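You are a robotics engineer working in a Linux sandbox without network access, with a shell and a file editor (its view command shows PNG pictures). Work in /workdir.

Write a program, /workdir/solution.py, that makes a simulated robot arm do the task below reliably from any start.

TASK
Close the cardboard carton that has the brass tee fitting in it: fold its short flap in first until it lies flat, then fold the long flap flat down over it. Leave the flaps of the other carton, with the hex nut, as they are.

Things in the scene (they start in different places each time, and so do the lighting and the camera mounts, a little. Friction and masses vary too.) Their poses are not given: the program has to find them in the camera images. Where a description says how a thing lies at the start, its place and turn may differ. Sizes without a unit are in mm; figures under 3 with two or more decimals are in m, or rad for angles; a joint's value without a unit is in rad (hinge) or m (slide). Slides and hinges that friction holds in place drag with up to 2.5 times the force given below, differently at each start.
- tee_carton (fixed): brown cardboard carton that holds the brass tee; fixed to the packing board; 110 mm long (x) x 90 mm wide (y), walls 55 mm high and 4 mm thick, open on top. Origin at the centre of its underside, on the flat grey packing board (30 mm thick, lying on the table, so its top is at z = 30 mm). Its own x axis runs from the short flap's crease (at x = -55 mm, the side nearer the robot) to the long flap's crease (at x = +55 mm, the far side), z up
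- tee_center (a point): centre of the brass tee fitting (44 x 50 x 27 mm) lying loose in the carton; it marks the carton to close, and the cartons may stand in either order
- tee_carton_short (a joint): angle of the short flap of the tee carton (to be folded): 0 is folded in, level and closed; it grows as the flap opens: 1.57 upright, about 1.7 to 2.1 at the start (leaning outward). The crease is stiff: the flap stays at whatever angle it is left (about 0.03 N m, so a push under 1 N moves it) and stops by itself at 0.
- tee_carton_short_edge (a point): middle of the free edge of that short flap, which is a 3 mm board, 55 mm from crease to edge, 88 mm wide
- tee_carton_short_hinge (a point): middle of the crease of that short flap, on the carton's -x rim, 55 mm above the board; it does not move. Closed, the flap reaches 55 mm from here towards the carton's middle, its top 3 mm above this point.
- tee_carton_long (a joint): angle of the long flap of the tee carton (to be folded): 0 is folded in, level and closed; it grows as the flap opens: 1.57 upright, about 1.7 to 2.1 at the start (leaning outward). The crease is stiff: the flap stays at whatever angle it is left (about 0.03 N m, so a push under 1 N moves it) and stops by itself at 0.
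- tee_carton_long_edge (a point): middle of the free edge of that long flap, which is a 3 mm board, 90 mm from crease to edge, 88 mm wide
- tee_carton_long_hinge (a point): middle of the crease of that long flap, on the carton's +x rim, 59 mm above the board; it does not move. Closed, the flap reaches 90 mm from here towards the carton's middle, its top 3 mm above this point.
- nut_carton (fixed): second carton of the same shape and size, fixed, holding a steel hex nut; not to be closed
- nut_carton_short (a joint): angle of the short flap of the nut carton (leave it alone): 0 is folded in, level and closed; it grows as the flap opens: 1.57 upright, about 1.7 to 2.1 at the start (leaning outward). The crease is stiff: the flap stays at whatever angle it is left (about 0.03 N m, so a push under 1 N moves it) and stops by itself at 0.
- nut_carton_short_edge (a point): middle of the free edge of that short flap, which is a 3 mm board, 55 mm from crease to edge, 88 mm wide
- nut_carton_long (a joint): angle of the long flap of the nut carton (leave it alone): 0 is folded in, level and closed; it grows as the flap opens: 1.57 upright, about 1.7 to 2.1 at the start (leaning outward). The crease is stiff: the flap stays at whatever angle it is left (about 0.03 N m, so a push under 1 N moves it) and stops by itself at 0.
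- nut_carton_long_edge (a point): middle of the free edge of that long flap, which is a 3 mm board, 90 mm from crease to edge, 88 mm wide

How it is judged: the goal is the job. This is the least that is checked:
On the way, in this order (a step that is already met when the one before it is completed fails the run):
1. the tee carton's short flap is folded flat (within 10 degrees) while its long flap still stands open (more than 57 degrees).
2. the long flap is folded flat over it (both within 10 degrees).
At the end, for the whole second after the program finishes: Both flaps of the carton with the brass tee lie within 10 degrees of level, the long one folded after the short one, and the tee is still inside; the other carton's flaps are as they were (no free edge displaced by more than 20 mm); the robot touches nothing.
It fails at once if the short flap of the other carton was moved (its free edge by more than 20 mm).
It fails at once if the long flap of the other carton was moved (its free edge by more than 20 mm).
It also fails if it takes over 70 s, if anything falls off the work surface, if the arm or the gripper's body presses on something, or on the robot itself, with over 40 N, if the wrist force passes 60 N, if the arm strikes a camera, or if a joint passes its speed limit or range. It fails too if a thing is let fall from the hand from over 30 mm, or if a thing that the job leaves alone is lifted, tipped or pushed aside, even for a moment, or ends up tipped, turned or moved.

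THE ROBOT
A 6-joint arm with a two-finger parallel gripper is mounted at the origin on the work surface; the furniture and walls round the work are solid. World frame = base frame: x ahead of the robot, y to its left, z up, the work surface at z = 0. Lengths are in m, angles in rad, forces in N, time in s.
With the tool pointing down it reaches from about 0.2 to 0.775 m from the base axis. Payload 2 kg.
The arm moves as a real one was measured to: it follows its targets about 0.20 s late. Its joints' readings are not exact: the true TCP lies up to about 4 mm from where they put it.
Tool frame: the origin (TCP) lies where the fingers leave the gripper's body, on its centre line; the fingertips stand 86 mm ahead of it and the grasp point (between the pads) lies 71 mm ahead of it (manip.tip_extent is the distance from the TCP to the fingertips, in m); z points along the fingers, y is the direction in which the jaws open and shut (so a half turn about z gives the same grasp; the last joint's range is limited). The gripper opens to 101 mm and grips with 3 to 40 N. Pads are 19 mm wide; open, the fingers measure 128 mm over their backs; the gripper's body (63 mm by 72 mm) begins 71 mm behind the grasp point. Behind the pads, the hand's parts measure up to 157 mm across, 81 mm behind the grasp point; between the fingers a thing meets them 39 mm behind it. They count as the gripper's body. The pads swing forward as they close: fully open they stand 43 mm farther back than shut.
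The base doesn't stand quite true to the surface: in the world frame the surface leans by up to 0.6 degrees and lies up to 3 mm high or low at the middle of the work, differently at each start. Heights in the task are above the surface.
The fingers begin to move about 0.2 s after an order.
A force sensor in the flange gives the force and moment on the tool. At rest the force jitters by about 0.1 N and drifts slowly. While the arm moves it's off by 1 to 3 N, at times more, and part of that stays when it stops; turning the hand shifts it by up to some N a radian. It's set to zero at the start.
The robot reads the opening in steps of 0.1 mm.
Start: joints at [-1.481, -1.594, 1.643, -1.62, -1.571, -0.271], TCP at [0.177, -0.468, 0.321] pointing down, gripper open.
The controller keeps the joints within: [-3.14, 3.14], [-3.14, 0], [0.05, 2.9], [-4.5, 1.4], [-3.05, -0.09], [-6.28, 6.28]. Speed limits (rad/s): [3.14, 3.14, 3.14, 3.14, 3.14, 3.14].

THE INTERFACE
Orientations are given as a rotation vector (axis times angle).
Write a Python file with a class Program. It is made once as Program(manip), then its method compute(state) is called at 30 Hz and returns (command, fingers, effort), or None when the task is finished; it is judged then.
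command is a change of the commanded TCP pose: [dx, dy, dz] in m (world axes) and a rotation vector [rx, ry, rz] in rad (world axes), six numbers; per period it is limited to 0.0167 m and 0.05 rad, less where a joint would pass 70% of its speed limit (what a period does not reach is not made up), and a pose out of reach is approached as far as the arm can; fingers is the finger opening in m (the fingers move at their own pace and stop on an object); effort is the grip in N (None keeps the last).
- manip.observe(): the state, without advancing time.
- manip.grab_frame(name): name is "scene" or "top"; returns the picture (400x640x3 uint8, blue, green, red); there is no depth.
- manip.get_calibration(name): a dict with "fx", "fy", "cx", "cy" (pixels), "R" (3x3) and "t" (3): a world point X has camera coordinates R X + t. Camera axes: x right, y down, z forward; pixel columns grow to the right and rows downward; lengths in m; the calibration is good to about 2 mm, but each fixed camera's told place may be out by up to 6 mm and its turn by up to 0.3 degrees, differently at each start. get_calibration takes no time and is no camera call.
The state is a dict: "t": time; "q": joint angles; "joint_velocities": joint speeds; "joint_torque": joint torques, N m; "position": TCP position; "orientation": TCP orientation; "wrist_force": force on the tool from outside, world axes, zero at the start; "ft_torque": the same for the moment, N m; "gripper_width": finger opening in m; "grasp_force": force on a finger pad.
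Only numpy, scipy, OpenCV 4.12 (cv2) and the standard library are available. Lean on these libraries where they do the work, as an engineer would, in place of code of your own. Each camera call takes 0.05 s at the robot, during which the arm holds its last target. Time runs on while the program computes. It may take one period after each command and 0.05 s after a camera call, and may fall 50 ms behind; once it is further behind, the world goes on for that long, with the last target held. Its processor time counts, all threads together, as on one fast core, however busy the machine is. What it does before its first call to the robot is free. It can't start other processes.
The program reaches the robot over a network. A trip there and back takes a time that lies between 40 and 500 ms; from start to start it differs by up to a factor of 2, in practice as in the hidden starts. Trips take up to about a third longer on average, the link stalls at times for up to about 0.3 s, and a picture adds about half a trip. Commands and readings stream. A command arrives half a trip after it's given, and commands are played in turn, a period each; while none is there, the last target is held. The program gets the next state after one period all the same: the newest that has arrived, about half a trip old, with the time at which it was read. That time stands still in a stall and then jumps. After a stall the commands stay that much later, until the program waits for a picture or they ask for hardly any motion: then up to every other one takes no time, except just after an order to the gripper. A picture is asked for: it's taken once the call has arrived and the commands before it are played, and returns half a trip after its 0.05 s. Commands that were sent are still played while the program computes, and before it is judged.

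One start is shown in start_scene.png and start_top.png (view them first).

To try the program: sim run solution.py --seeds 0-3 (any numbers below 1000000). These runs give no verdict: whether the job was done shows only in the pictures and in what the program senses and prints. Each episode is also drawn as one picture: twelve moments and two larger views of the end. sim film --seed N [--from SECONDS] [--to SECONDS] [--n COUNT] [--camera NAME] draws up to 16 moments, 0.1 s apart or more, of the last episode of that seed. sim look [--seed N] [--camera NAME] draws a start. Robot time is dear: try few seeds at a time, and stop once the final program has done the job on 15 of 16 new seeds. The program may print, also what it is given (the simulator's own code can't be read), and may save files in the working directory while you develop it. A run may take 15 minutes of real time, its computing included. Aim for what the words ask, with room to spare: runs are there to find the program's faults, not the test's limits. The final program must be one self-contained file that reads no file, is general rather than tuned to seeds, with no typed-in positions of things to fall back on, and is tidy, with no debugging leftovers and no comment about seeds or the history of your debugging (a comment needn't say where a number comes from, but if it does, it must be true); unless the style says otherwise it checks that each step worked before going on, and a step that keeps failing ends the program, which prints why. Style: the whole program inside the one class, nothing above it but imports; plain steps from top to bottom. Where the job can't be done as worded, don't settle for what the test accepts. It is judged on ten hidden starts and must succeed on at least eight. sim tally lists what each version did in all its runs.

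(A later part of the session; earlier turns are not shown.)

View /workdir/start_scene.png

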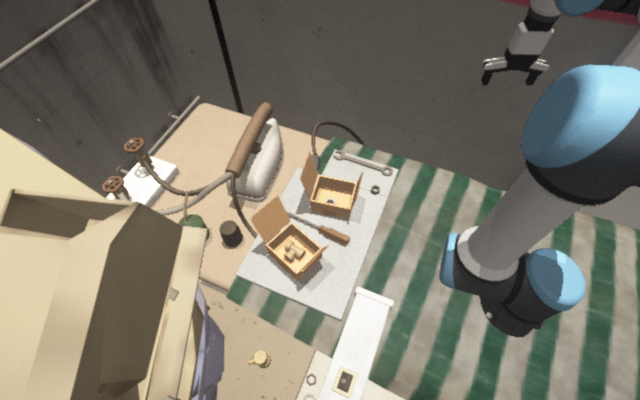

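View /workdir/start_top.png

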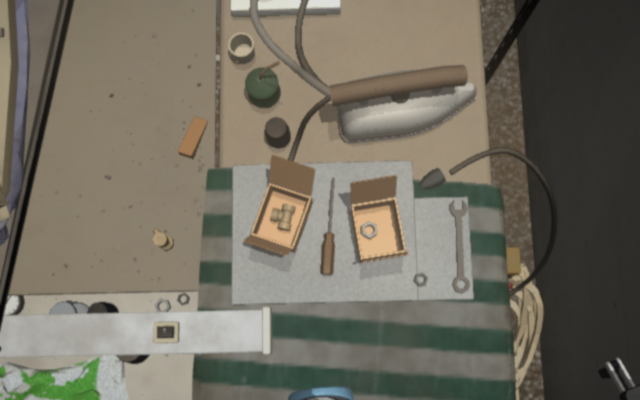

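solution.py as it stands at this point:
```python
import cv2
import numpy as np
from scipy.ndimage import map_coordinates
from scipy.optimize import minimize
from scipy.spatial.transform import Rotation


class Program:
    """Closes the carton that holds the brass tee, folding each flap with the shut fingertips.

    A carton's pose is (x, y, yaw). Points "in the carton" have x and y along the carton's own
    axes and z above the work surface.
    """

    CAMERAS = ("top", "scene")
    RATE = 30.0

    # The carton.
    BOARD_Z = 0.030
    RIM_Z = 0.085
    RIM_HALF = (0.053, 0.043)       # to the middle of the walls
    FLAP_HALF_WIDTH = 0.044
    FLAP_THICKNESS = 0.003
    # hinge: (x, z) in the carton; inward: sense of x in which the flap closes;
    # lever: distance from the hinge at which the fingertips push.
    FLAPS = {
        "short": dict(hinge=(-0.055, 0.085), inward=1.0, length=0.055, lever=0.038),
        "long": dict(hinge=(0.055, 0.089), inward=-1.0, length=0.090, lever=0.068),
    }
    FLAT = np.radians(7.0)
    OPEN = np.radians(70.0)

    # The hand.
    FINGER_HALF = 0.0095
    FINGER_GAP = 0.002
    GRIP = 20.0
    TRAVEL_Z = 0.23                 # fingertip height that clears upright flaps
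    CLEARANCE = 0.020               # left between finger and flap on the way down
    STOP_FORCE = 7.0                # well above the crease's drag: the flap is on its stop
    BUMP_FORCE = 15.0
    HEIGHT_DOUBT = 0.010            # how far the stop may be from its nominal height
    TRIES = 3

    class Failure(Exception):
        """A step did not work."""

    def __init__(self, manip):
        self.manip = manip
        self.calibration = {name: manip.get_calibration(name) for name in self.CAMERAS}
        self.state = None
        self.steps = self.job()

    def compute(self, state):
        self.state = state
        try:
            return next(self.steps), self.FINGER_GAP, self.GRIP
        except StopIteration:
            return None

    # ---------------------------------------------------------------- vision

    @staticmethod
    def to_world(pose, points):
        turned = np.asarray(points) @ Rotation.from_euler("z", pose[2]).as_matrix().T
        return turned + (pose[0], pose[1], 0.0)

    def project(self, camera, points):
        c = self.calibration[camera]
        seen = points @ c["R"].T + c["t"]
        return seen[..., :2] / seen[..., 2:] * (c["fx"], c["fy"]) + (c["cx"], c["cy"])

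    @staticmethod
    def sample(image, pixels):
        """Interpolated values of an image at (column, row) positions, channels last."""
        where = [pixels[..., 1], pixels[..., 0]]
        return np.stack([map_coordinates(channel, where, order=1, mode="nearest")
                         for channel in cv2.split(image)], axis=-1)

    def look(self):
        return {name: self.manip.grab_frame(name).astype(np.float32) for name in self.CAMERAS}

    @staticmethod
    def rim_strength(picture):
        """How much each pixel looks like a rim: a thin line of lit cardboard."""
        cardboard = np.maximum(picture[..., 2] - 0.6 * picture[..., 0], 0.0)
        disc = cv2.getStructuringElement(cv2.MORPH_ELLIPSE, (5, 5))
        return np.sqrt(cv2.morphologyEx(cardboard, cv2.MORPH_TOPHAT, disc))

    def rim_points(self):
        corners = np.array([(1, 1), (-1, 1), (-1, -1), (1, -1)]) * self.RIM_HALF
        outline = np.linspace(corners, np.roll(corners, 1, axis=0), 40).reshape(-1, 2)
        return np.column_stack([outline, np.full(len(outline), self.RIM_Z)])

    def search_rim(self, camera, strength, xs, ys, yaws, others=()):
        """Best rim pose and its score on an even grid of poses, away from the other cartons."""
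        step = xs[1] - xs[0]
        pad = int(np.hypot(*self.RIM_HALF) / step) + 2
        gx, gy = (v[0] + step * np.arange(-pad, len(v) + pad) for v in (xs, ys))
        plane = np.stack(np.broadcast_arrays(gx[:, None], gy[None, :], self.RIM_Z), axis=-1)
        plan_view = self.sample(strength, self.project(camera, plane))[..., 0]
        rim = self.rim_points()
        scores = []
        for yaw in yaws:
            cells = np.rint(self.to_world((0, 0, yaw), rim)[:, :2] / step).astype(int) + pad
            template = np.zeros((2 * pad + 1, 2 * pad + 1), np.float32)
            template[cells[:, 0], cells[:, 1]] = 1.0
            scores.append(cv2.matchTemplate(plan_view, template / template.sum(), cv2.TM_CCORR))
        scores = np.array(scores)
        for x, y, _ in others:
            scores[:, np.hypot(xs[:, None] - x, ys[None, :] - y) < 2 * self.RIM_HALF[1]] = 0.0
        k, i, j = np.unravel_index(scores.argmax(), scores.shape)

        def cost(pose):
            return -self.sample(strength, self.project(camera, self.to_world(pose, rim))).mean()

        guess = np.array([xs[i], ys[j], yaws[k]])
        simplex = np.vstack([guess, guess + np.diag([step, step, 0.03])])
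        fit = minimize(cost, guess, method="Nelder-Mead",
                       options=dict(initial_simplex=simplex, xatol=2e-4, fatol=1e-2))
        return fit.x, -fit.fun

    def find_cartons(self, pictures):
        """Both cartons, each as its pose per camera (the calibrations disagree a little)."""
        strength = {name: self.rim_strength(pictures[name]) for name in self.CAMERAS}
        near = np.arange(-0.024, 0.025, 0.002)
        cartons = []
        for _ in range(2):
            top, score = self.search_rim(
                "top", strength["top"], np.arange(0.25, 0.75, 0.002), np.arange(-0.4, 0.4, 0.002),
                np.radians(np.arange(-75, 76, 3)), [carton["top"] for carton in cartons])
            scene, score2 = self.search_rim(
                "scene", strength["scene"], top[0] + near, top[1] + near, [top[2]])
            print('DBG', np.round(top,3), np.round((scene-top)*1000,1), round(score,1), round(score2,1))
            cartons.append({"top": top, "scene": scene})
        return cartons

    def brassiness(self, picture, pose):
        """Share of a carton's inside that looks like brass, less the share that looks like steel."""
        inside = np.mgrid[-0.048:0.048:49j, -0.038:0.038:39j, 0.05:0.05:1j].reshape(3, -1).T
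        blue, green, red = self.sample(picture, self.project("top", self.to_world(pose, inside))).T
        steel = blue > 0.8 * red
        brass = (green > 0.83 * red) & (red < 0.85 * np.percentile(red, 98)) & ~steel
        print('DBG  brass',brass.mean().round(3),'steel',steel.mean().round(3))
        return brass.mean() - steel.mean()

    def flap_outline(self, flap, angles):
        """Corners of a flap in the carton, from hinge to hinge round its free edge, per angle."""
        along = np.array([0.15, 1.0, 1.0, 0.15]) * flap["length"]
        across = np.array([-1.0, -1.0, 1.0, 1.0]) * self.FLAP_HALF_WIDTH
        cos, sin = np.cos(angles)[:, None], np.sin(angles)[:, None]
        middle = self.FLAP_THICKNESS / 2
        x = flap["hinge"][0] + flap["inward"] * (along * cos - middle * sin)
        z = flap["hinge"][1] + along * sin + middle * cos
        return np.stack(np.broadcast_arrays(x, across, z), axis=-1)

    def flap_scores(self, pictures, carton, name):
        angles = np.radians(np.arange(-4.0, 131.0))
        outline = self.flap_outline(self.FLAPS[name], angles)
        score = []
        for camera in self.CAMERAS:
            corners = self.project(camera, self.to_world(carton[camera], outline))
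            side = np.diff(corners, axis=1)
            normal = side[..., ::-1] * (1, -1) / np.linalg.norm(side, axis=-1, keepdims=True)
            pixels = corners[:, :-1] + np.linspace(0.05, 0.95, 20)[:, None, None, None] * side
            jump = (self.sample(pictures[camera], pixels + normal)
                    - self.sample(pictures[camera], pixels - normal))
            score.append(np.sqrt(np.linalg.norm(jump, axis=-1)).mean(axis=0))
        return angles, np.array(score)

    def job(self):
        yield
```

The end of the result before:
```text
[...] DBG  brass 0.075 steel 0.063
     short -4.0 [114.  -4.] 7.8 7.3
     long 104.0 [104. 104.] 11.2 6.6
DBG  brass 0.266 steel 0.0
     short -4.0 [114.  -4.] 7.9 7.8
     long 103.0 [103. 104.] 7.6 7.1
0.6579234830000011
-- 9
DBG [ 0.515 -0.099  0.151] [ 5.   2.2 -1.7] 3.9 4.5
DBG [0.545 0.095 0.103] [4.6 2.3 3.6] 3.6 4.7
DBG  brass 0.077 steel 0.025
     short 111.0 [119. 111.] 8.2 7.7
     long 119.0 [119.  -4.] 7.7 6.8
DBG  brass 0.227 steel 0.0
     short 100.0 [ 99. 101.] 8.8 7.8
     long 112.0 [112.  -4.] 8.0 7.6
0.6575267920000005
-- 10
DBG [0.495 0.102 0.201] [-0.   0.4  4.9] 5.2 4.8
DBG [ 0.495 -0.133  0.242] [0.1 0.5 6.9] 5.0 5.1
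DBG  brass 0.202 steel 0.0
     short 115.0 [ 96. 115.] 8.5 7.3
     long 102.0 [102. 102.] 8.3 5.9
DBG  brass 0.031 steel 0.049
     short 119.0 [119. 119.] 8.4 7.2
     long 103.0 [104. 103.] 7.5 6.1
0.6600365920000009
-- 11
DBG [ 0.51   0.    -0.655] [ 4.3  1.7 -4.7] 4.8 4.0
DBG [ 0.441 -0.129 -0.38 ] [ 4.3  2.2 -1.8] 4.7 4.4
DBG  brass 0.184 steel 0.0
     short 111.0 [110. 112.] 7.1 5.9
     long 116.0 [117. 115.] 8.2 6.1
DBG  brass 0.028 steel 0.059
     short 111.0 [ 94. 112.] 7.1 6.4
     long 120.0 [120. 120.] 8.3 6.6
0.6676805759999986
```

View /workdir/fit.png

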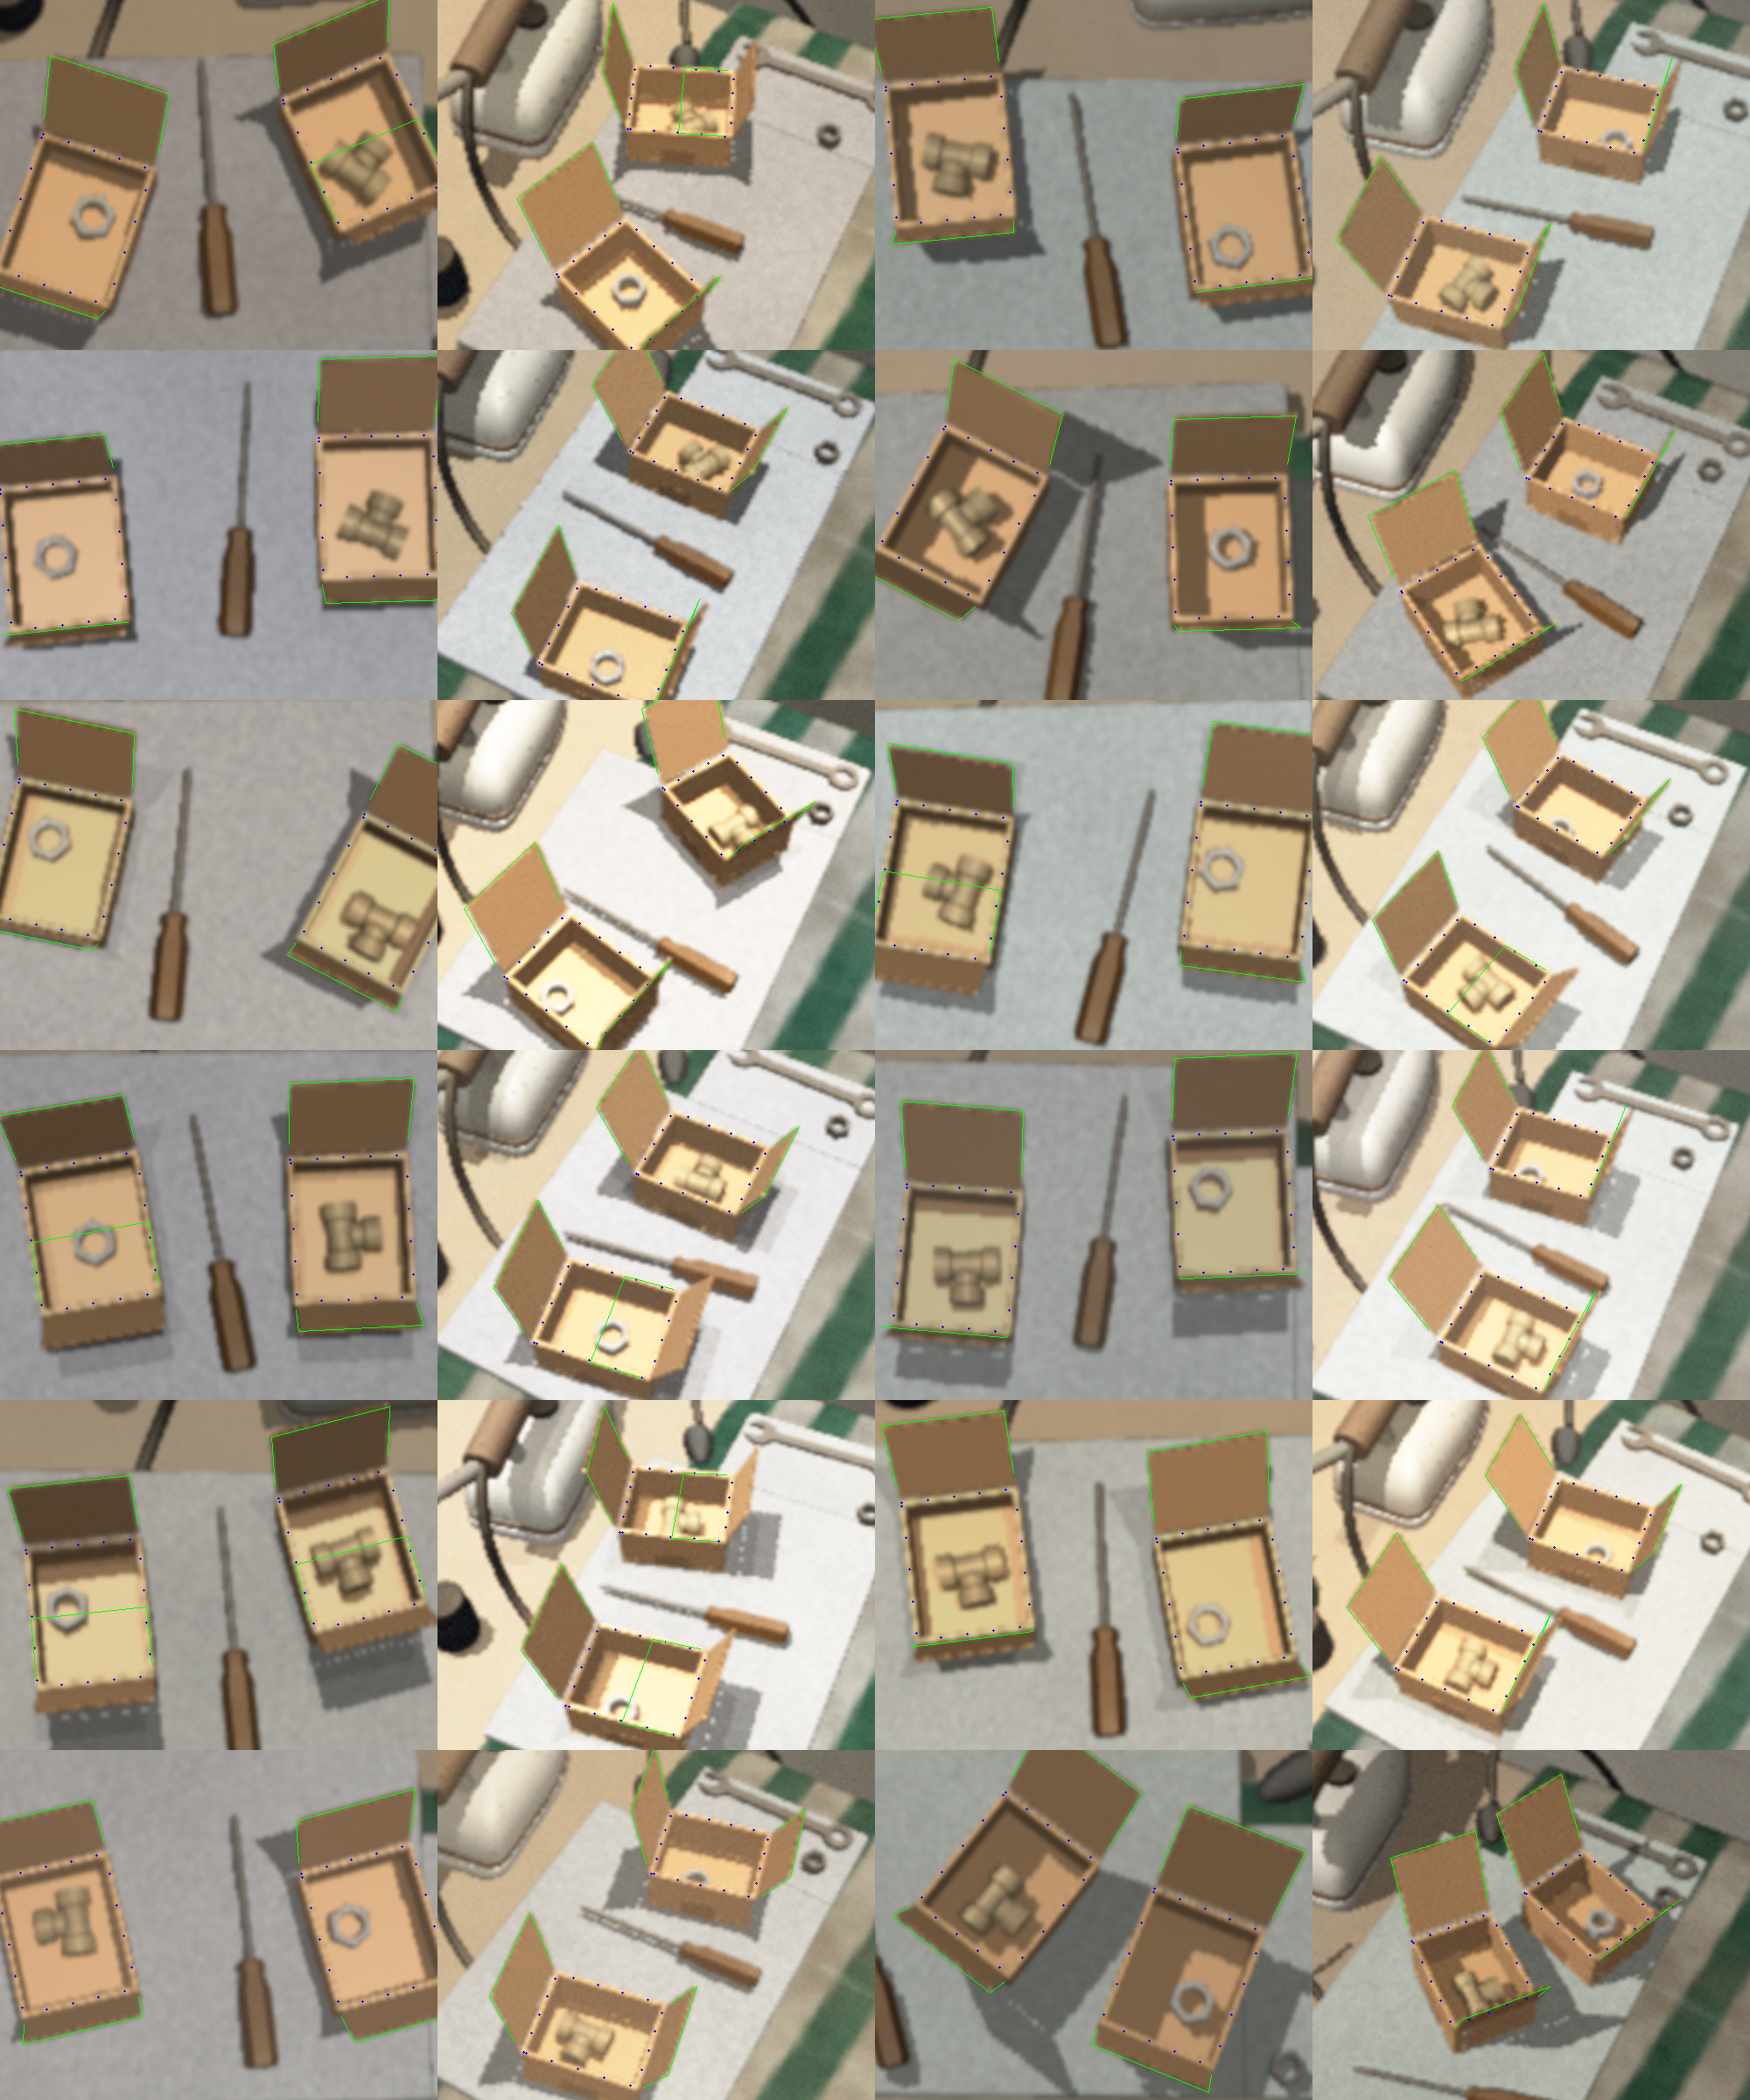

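```bash
cd /workdir; python3 - <<'E'
s=open('solution.py').read()
s=s.replace('''    # lever: distance from the hinge at which the fingertips push.
''','''    # arc: how far from the hinge the fingertips push, with the flap upright and with it flat.
''').replace("lever=0.038","arc=(0.033, 0.044)").replace("lever=0.068","arc=(0.066, 0.072)")
s=s[:s.index("    def job(self)")]+'''    # ---------------------------------------------------------------- motion

    def tip(self):
        """Measured position of the fingertips."""
        ahead = Rotation.from_rotvec(self.state["orientation"]).apply([0, 0, self.manip.tip_extent])
        return self.state["position"] + ahead

    def command(self, goal):
        """The command that takes the target, (x, y, z, yaw) of the fingertips, to the goal."""
        change = goal - self.target
        self.target = np.array(goal)
        return np.array([*change[:3], 0.0, 0.0, change[3]])

    def settle(self):
        """Wait for the arm to come to rest at its target."""
        for _ in range(int(3 * self.RATE)):
            if (np.linalg.norm(self.tip() - self.target[:3]) < 0.002
                    and np.abs(self.state["joint_velocities"]).max() < 0.03):
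                return
            yield np.zeros(6)
        print('DBG not settled', self.tip() - self.target[:3])

    def move(self, points, speed, yaw=None):
        """Run the fingertips through the points, starting and stopping smoothly."""
        path = np.vstack([self.target[:3], points])
        run = np.r_[0.0, np.cumsum(np.linalg.norm(np.diff(path, axis=0), axis=1))]
        first_yaw = self.target[3]
        turn = 0.0 if yaw is None else yaw - first_yaw
        periods = int(self.RATE * max(run[-1] / speed, abs(turn) / 0.7, 0.4))
        for share in (1 - np.cos(np.linspace(0, np.pi, periods + 1)[1:])) / 2:
            point = [np.interp(share * run[-1], run, axis) for axis in path.T]
            yield self.command(np.array([*point, first_yaw + share * turn]))

    def press(self, lowest):
        """Creep down until something holds the fingertips; False if nothing does."""
        lag = self.tip()[2] - self.target[2]
        while self.target[2] > lowest:
            if self.state["wrist_force"][2] - self.free_force[2] > self.STOP_FORCE:
                return True
            room = self.target[2] + lag - self.tip()[2] + 0.002
            yield self.command(self.target - (0, 0, np.clip(room, 0.0, 0.0002), 0))
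        return False

    def fold(self, pose, flap, angle):
        """Push a flap that stands at no more than this angle down to its stop."""
        upright, flat = flap["arc"]
        length, thickness = flap["length"], self.FLAP_THICKNESS
        behind = length * np.cos(angle) - thickness - self.CLEARANCE
        sweep = np.linspace(np.pi / 2, np.arcsin((thickness + self.HEIGHT_DOUBT) / upright), 20)
        inward = np.r_[behind, flat * np.cos(sweep)] - self.FINGER_HALF
        height = np.r_[upright - length * (1 - np.sin(angle)), upright * np.sin(sweep)]
        path = self.to_world(pose, np.column_stack([
            flap["hinge"][0] + flap["inward"] * inward, np.zeros_like(height),
            flap["hinge"][1] + height]))
        self.phase='travel'
        yield from self.move([(*path[0, :2], self.TRAVEL_Z)], 0.25, pose[2])
        yield from self.settle()
        self.phase='down'
        yield from self.move(path[:1], 0.08)
        yield from self.settle()
        self.free_force = self.state["wrist_force"]
        self.phase='sweep'
        yield from self.move(path[1:], 0.04)
        yield from self.settle()
        self.phase='press'
        stopped = yield from self.press(flap["hinge"][1] + thickness - self.HEIGHT_DOUBT)
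        print('DBG stopped',stopped,self.tip(),self.target,self.state['t'])
        self.phase='up'
        yield from self.move([(*self.target[:2], self.TRAVEL_Z)], 0.12)
        return stopped

    def job(self):
        pointing = Rotation.from_rotvec(self.state["orientation"]).as_matrix()
        self.target = np.array([*self.tip(), np.arctan2(pointing[1, 0], pointing[0, 0])])
        home = self.target.copy()
        pictures = self.look()
        carton = max(self.find_cartons(pictures), key=lambda c: self.brassiness(pictures["top"], c["top"]))
        pose = np.mean(list(carton.values()), axis=0)
        an, sc = self.flap_scores(pictures, carton, "long")
        for name, angle in (("short", 2.1), ("long", an[95:][sc.mean((0,2))[95:].argmax()])):
            yield from self.fold(pose, self.FLAPS[name], angle)
            self.phase='home'
            yield from self.move([home[:3]], 0.25, home[3])
            yield from self.settle()
            self.look()
'''
open('solution.py','w').write(s)
E
cat > mkdev.py <<'E'
s=open('solution.py').read().replace('class Program:','class Base:')
s+='''

import pickle,time
class Program(Base):
    def __init__(self,m):
        self.log=[];self.pics=[];self.phase='';self.target=np.zeros(4)
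        Base.__init__(self,m)
    def look(self):
        p=Base.look(self);self.pics.append({k:v.astype(np.uint8) for k,v in p.items()});return p
    def compute(self,s):
        r=Base.compute(self,s)
        self.log.append((s['t'],self.phase,self.tip(),self.target.copy(),s['wrist_force'],s['gripper_width']))
        if r is None: pickle.dump(dict(log=self.log,pics=self.pics,cal=self.calibration),open('/workdir/data/r_%d.pkl'%time.time_ns(),'wb'))
        return r
'''
open('dev.py','w').write(s)
E
python3 mkdev.py; sim run dev.py --seeds 0
```

```text
seed 0: ran (35.25 s, 0.14 s of it while the program computed)
  peaks (forces smoothed over 0.04 s; joint_speed as a share of its limit): {'wrist_N': 34.52, 'joint_speed': 0.33}
  printed:
    DBG [ 0.544 -0.117  0.125] [-8.9 -1.1 -3.8] 5.3 5.0
    DBG [0.591 0.103 0.102] [-8.3 -2.6  0.2] 4.3 4.7
    DBG  brass 0.027 steel 0.053
    DBG  brass 0.218 steel 0.0
    DBG stopped True [0.56292088 0.09953713 0.09263871] [0.56255118 0.09949731 0.0894769  0.10211732] 10.95
    DBG stopped True [0.58043929 0.10132005 0.09655329] [0.58042608 0.10132902 0.09297511 0.10211732] 27.8833
seed 0 drawn, picture: /workdir/pics/film_13_0.png
1 run
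```

View /workdir/pics/film_13_0.png

```bash
cd /workdir; cat > lg.py <<'E'
import pickle,glob,sys,numpy as np
np.set_printoptions(precision=1,suppress=True,linewidth=150)
d=pickle.load(open(sorted(glob.glob('data/r_*'))[int(sys.argv[1])],'rb'))
for i,(t,ph,tip,tg,f,w) in enumerate(d['log']):
    if (ph=='press' and i%2==0) or (ph in('sweep','up') and i%4==0) or i%20==0: print('%.2f'%t,ph,tip*1000,tg[:3]*1000,f,round(w*1000,1))
E
python3 lg.py -1
```

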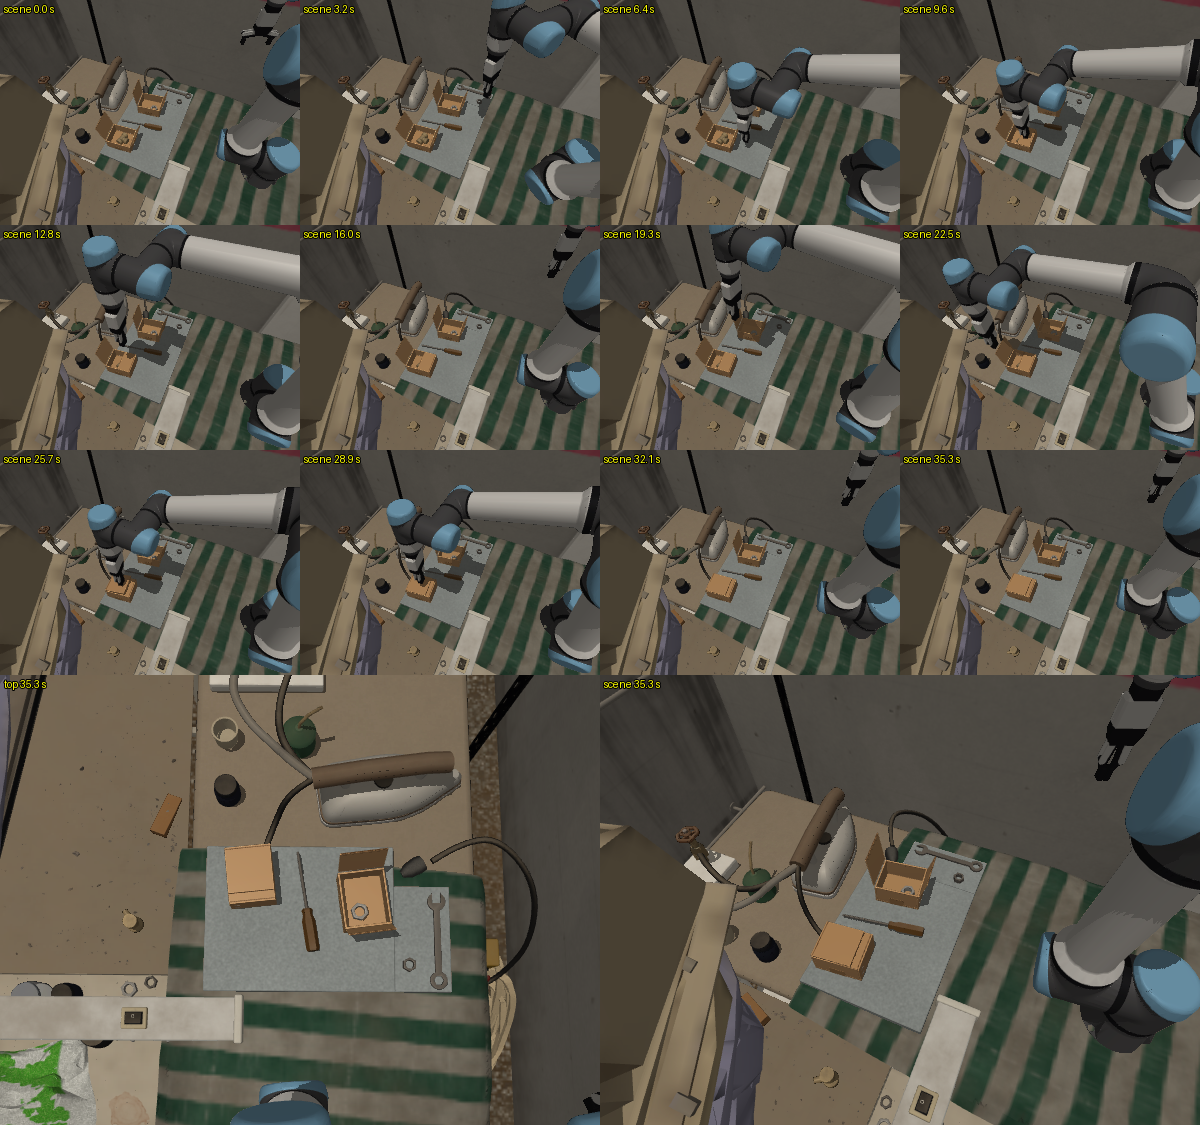

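```text
0.00 travel [ 176.5 -467.8  235. ] [ 176.6 -467.5  235. ] [0. 0. 0.] 100.8
1.77 travel [ 178.1 -464.8  234.9] [ 230.  -366.6  234.1] [-0.4  0.2 -1.3] 97.7
2.45 travel [ 240.4 -349.6  234.3] [ 345.7 -148.   232.1] [-3.4  0.8 -0.6] 7.9
3.09 travel [ 353.5 -138.9  232.1] [447.1  43.6 230.4] [-7.4  0.5  0.2] 2.0
3.83 travel [451.   49.3 230.6] [471.8  90.2 230. ] [-9.5 -4.1 -0.3] 2.0
4.48 down [471.7  90.  230. ] [471.8  90.2 224.6] [-10.7  -5.1  -0.8] 2.0
5.12 down [471.9  90.2 223.8] [471.8  90.2 153.4] [-11.2  -5.2   0. ] 2.0
5.75 down [472.1  90.2 159. ] [471.8  90.2 110.5] [-10.2  -5.1   0.2] 2.0
6.47 sweep [471.8  90.2 111. ] [472.5  90.3 110.6] [-10.6  -4.4   0.5] 2.0
6.55 sweep [471.8  90.2 110.7] [474.7  90.5 110.9] [-10.5  -5.1   0.1] 2.0
6.75 sweep [471.8  90.2 110.5] [478.1  90.8 111.4] [-10.2  -4.5   0.5] 2.0
6.88 sweep [471.9  90.2 110.5] [482.9  91.3 112.1] [-10.7  -4.8   0. ] 2.0
6.97 sweep [472.3  90.2 110.6] [488.7  91.9 113. ] [-10.8  -4.5   0.2] 2.0
7.12 sweep [473.6  90.4 110.8] [495.4  92.6 114. ] [-11.   -4.8   0.3] 2.0
7.28 sweep [475.5  90.6 111. ] [502.9  93.4 115.1] [-10.2  -4.8  -0.8] 2.0
7.42 sweep [479.4  91.  111.6] [510.9  94.2 116.3] [-11.  -5.  -1.] 2.0
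7.52 sweep [482.6  91.3 112.1] [519.2  95.1 117.5] [-10.2  -4.6  -0.3] 2.0
7.65 sweep [488.2  91.9 112.9] [527.6  95.9 117.8] [-10.6  -5.3  -0.3] 2.0
7.80 sweep [495.6  92.6 114.1] [535.7  96.7 116.4] [-10.4  -4.6  -0.3] 2.0
7.92 sweep [502.5  93.3 115.1] [543.   97.5 114.1] [-12.7  -4.9   1.3] 2.0
8.07 sweep [511.4  94.2 116.5] [549.3  98.1 111. ] [-11.7  -4.1   0.9] 2.0
8.14 sweep [515.5  94.7 117.1] [554.4  98.7 107.5] [-12.5  -4.8   1.4] 2.0
8.36 sweep [528.6  96.1 117. ] [558.1  99.  104. ] [-13.2  -5.9  -1.4] 2.0
8.48 sweep [535.9  96.8 115.7] [560.6  99.3 101. ] [-12.8  -5.5  -0.3] 2.0
8.59 sweep [541.8  97.4 113.8] [562.   99.4  99. ] [-13.1  -5.3  -0.8] 2.0
8.76 sweep [549.6  98.2 110.2] [562.5  99.5  98. ] [-11.7  -4.8   0.1] 2.0
8.88 sweep [554.2  98.6 107. ] [562.6  99.5  98. ] [-12.7  -4.9   0.1] 2.0
9.00 sweep [557.4  99.  104.2] [562.6  99.5  98. ] [-12.7  -5.7   1.2] 2.0
9.14 sweep [560.1  99.2 101.2] [562.6  99.5  98. ] [-11.9  -4.9   1.1] 2.0
9.28 press [561.5  99.4  99.2] [562.6  99.5  97.8] [-12.1  -4.8   2. ] 2.0
9.35 press [562.   99.4  98.6] [562.6  99.5  97.4] [-11.2  -5.1   1. ] 2.0
9.42 press [562.2  99.5  98.3] [562.6  99.5  97. ] [-11.8  -5.1   0.7] 2.0
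9.43 press [562.2  99.5  98.3] [562.6  99.5  96.6] [-12.   -5.1   1. ] 2.0
9.49 press [562.3  99.5  98.2] [562.6  99.5  96.2] [-11.8  -5.3   0.6] 2.0
9.56 press [562.4  99.5  98.1] [562.6  99.5  95.8] [-11.5  -4.9   0.9] 2.0
9.68 press [562.4  99.5  98. ] [562.6  99.5  95.4] [-12.2  -5.7   0.9] 2.0
9.75 press [562.5  99.5  98. ] [562.6  99.5  95. ] [-12.2  -5.7   0.9] 2.0
9.82 press [562.5  99.5  97.9] [562.6  99.5  94.7] [-11.7  -5.4   0.9] 2.0
9.88 press [562.5  99.5  97.7] [562.6  99.5  94.5] [-11.7  -5.3   1.1] 2.0
9.94 press [562.5  99.5  97.4] [562.6  99.5  94.2] [-11.3  -5.4   1.4] 2.0
10.01 press [562.5  99.5  97.1] [562.6  99.5  93.9] [-11.6  -5.7   1.3] 2.0
10.08 press [562.6  99.5  96.7] [562.6  99.5  93.5] [-11.   -4.7   1.4] 2.0
10.15 press [562.6  99.5  96.3] [562.6  99.5  93.1] [-10.4  -4.6   1.5] 2.0
10.22 press [562.7  99.5  95.9] [562.6  99.5  92.7] [-10.5  -4.8   1.5] 2.0
10.29 press [562.7  99.5  95.6] [562.6  99.5  92.3] [-9.9 -5.4  1.4] 2.0
10.35 press [562.7  99.5  95.3] [562.6  99.5  92. ] [-9.9 -5.3  1.5] 2.0
10.42 press [562.7  99.5  95. ] [562.6  99.5  91.7] [-10.   -4.9   1.9] 2.0
10.46 press [562.8  99.5  94.8] [562.6  99.5  91.6] [-9.6 -4.7  1.6] 2.0
10.47 press [562.8  99.5  94.8] [562.6  99.5  91.5] [-9.4 -4.7  1.6] 2.0
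10.54 press [562.8  99.5  94.5] [562.6  99.5  91.2] [-9.4 -4.5  1.6] 2.0
10.67 press [562.8  99.5  93.9] [562.6  99.5  90.9] [-8.6 -4.7  2. ] 2.0
10.73 press [562.9  99.5  93.5] [562.6  99.5  90.5] [-8.9 -4.7  1.5] 2.0
10.82 press [562.9  99.5  93. ] [562.6  99.5  90.1] [-9.1 -4.9  2.1] 2.0
10.89 press [562.9  99.5  92.7] [562.6  99.5  89.7] [-10.5  -4.5   6.1] 2.0
11.02 up [562.9  99.5  92.5] [562.6  99.5  92. ] [-12.9  -4.5  10.7] 2.1
11.13 up [563.   99.5  92.4] [562.6  99.5 102.9] [-15.3  -5.1  15.6] 2.1
11.24 up [563.   99.5  92.1] [562.6  99.5 121. ] [-18.2  -4.7  20.9] 2.1
11.38 up [563.1  99.5  91.9] [562.6  99.5 144.1] [-22.4  -4.9  28.9] 2.1
11.48 up [563.   99.5  92. ] [562.6  99.5 169.2] [-20.3  -4.7  23.3] 2.1
11.61 up [562.6  99.5  94.1] [562.6  99.5 193. ] [-11.2  -5.   -0.8] 2.0
11.82 up [562.6  99.5 114.2] [562.6  99.5 212.7] [-10.9  -5.4  -0.5] 2.0
11.94 up [562.8  99.5 131.6] [562.6  99.5 225.5] [-9.8 -5.1 -0.6] 2.0
12.07 up [562.9  99.5 153.1] [562.6  99.5 230. ] [-10.1  -4.4  -0.6] 2.0
12.47 home [562.9  99.5 215.1] [542.5  70.  230.3] [-10.4  -4.8   0.9] 2.0
13.12 home [539.   64.3 230.4] [434.8 -88.3 231.7] [-10.1  -4.2   0.6] 2.0
13.76 home [443.6 -78.1 231.9] [ 290.6 -300.2  233.5] [-8.3 -1.7 -0.5] 2.0
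14.47 home [ 291.8 -302.2  233.6] [ 190.5 -447.2  234.8] [-3.7  0.2 -0.1] 2.0
15.13 home [ 192.5 -445.   234.9] [ 176.5 -467.8  235. ] [-2.4  0.1 -0.5] 2.0
16.94 travel [ 176.5 -467.8  235. ] [ 194.3 -448.   234.8] [-0.1  0.7 -0.6] 2.0
17.65 travel [ 203.6 -437.8  234.7] [ 306.6 -322.5  233.7] [-1.5 -0.1 -1.1] 2.0
18.31 travel [ 319.7 -310.3  233.7] [ 476.  -133.3  232.1] [-4.5 -0.8 -0.3] 2.0
18.98 travel [ 491.3 -119.4  232.5] [628.1  36.6 230.7] [-7.1 -1.7 -1.2] 2.0
19.57 travel [624.2  30.4 231.3] [696.1 112.6 230. ] [-8.8 -3.5  0.1] 2.0
20.25 travel [694.4 110.6 230. ] [696.7 113.2 230. ] [-10.4  -4.9  -0.8] 2.0
20.97 down [696.8 113.2 228.7] [696.7 113.2 176.5] [-10.1  -5.3  -0.2] 2.0
21.64 down [696.8 113.2 171.1] [696.7 113.2 151.9] [-10.4  -3.6  -0.9] 2.0
22.04 sweep [696.7 113.2 152.6] [696.6 113.2 151.9] [-10.8  -4.7   0. ] 2.0
22.15 sweep [696.7 113.2 152.1] [695.6 113.1 152. ] [-11.   -4.6  -0.2] 2.0
22.15 sweep [696.7 113.2 152.1] [693.6 112.9 152.1] [-11.   -4.6  -0.2] 2.0
22.38 sweep [696.7 113.2 151.9] [690.7 112.6 152.3] [-10.6  -4.9  -0.1] 2.0
22.57 sweep [696.7 113.2 151.9] [686.9 112.2 152.6] [-10.8  -4.4  -0. ] 2.0
22.68 sweep [696.5 113.2 151.9] [682.3 111.8 152.9] [-10.3  -4.8  -0.4] 2.0
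22.81 sweep [695.8 113.1 152. ] [676.8 111.2 153.3] [-10.5  -4.4  -0.1] 2.0
22.98 sweep [693.5 112.9 152.1] [670.7 110.6 153.7] [-10.6  -5.3  -0.1] 2.0
23.12 sweep [690.7 112.6 152.3] [663.9 109.9 154.1] [-10.3  -5.1  -0.2] 2.0
23.14 sweep [690.1 112.5 152.4] [656.6 109.1 154.6] [-9.9 -4.8 -0.7] 2.0
23.38 sweep [682.4 111.8 152.9] [648.9 108.3 154.9] [-10.4  -5.1  -0.4] 2.0
23.48 sweep [678.4 111.4 153.1] [640.9 107.5 154.4] [-9.9 -4.5 -0.1] 2.0
23.62 sweep [672.3 110.7 153.7] [632.7 106.7 152.9] [-9.2 -5.3  0.1] 2.0
23.77 sweep [664.9 110.  154.3] [624.7 105.9 150.5] [-9.4 -4.6  0.9] 2.0
23.91 sweep [657.7 109.2 154.7] [617.1 105.1 147.3] [-9.2 -5.   0.3] 2.0
24.02 sweep [651.  108.5 154.9] [609.9 104.4 143.3] [-8.8 -4.6 -0.6] 2.0
24.06 sweep [649.1 108.3 154.9] [603.5 103.7 138.7] [-9.4 -5.5 -1.2] 2.0
24.25 sweep [637.6 107.1 153.6] [597.9 103.1 133.6] [-8.3 -4.6 -0.3] 2.0
24.35 sweep [631.6 106.5 152.3] [593.2 102.6 128.3] [-8.4 -5.2 -0.3] 2.0
24.58 sweep [620.4 105.4 148.6] [589.3 102.2 123.1] [-8.6 -4.5  0.4] 2.0
24.68 sweep [616.2 104.9 146.6] [586.4 101.9 118. ] [-9.7 -4.1  0.1] 2.0
24.78 sweep [611.4 104.5 143.9] [584.2 101.7 113.5] [-9.8 -4.3 -0.1] 2.0
24.96 sweep [603.3 103.6 138.1] [582.6 101.6 109.5] [-9.4 -4.7 -0.4] 2.0
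25.08 sweep [598.2 103.1 133.4] [581.5 101.4 106.3] [-9.3 -4.  -1. ] 2.0
25.24 sweep [592.7 102.5 127.2] [580.9 101.4 103.9] [-9.2 -6.1  0.7] 2.0
25.38 sweep [589.1 102.2 122.1] [580.6 101.3 102.5] [-8.9 -5.4  0.6] 2.0
25.48 sweep [586.7 102.  118.1] [580.4 101.3 102. ] [-9.5 -4.8  1. ] 2.0
25.57 sweep [585.2 101.8 115.2] [580.4 101.3 102. ] [-9.1 -5.6 -0.3] 2.0
25.76 sweep [582.8 101.5 109.5] [580.4 101.3 102. ] [-9.5 -4.6  1.5] 2.0
25.78 sweep [582.6 101.5 108.8] [580.4 101.3 102. ] [-9.5 -4.4  1.2] 2.0
25.99 sweep [581.2 101.4 104.6] [580.4 101.3 102. ] [-9.8 -5.2  1.3] 2.0
26.06 press [581.  101.4 103.7] [580.4 101.3 101.8] [-9.8 -5.1  1.7] 2.0
26.17 press [580.7 101.3 102.8] [580.4 101.3 101.4] [-9.7 -5.1  0.7] 2.0
26.23 press [580.7 101.3 102.5] [580.4 101.3 101. ] [-9.7 -5.5  0.4] 2.0
26.30 press [580.6 101.3 102.3] [580.4 101.3 100.6] [-9.6 -5.1 -0.1] 2.0
26.38 press [580.6 101.3 102.2] [580.4 101.3 100.2] [-9.6 -5.3  0.4] 2.0
26.44 press [580.6 101.3 102.2] [580.4 101.3  99.8] [-9.8 -5.3  0.4] 2.0
26.51 press [580.6 101.3 102.2] [580.4 101.3  99.4] [-9.9 -5.5  0.4] 2.0
26.53 press [580.6 101.3 102.1] [580.4 101.3  99. ] [-9.8 -5.4  0.5] 2.0
26.60 press [580.6 101.3 102.1] [580.4 101.3  98.6] [-10.3  -5.6   0.3] 2.0
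26.72 press [580.6 101.3 101.8] [580.4 101.3  98.2] [-10.1  -5.4   0.2] 2.0
26.78 press [580.5 101.3 101.5] [580.4 101.3  97.8] [-9.9 -6.   0.5] 2.0
26.82 press [580.5 101.3 101.3] [580.4 101.3  97.6] [-10.   -5.7   0.7] 2.0
26.88 press [580.5 101.3 100.9] [580.4 101.3  97.2] [-10.8  -5.8   0.5] 2.0
26.92 press [580.5 101.3 100.7] [580.4 101.3  97. ] [-10.5  -5.6   0.3] 2.0
26.92 press [580.5 101.3 100.7] [580.4 101.3  97. ] [-10.5  -5.6   0.3] 2.0
26.92 press [580.5 101.3 100.7] [580.4 101.3  97. ] [-10.5  -5.6   0.3] 2.0
27.18 press [580.5 101.3  99.2] [580.4 101.3  96.6] [-10.5  -4.9   0.6] 2.0
27.24 press [580.4 101.3  98.8] [580.4 101.3  96.2] [-10.6  -4.4   0.7] 2.0
27.30 press [580.4 101.3  98.5] [580.4 101.3  95.8] [-10.2  -5.   -0.1] 2.0
27.37 press [580.4 101.4  98.3] [580.4 101.3  95.4] [-10.4  -5.2   0. ] 2.0
27.40 press [580.4 101.3  98.2] [580.4 101.3  95. ] [-10.3  -5.    0.4] 2.0
27.45 press [580.4 101.3  98. ] [580.4 101.3  94.6] [-10.8  -5.    0.7] 2.0
27.52 press [580.4 101.4  97.7] [580.4 101.3  94.2] [-10.8  -4.5   0.9] 2.0
27.59 press [580.4 101.3  97.4] [580.4 101.3  93.8] [-11.1  -4.5   1.1] 2.0
27.66 press [580.4 101.3  97.2] [580.4 101.3  93.5] [-11.2  -4.5   0.9] 2.0
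27.76 press [580.4 101.3  96.9] [580.4 101.3  93.2] [-12.6  -4.7   3.3] 2.0
27.82 press [580.4 101.3  96.7] [580.4 101.3  93. ] [-14.5  -5.2   6.5] 2.0
27.92 up [580.4 101.3  96.5] [580.4 101.3  94.1] [-16.6  -5.1  11.3] 2.1
28.05 up [580.5 101.3  96.1] [580.4 101.3 103.2] [-20.2  -5.3  18.1] 2.1
28.16 up [580.5 101.3  95.8] [580.4 101.3 120.2] [-22.7  -5.3  23.5] 2.1
28.28 up [580.5 101.3  95.5] [580.4 101.3 142.7] [-26.3  -5.5  29.7] 2.1
28.38 up [580.5 101.3  95.4] [580.4 101.3 167.8] [-25.7  -5.8  30.1] 2.1
28.42 up [580.5 101.3  95.6] [580.4 101.3 192. ] [-24.8  -5.3  26.2] 2.1
28.70 up [580.4 101.3 111.9] [580.4 101.3 212.1] [-10.4  -5.   -0.2] 2.0
28.83 up [580.8 101.3 124.8] [580.4 101.3 225.4] [-10.9  -5.3  -0.6] 2.0
28.98 up [580.3 101.3 132.6] [580.4 101.3 230. ] [-9.9 -4.2 -1.5] 2.0
29.64 home [580.7 101.3 224.1] [525.3  23.6 230.7] [-10.   -4.8  -1.1] 2.0
30.15 home [558.9  70.5 230.3] [ 389.9 -167.1  232.4] [-10.7  -4.1  -0.1] 2.0
30.93 home [ 427.  -118.3  232.3] [ 248.3 -366.6  234.1] [-7.1 -1.5  0.2] 2.0
31.64 home [ 271.1 -337.6  234. ] [ 177.8 -466.   235. ] [-3.6  0.9  0.1] 2.0
32.30 home [ 184.5 -457.   234.9] [ 176.5 -467.8  235. ] [ 0.4  0.1 -0.8] 2.0
```

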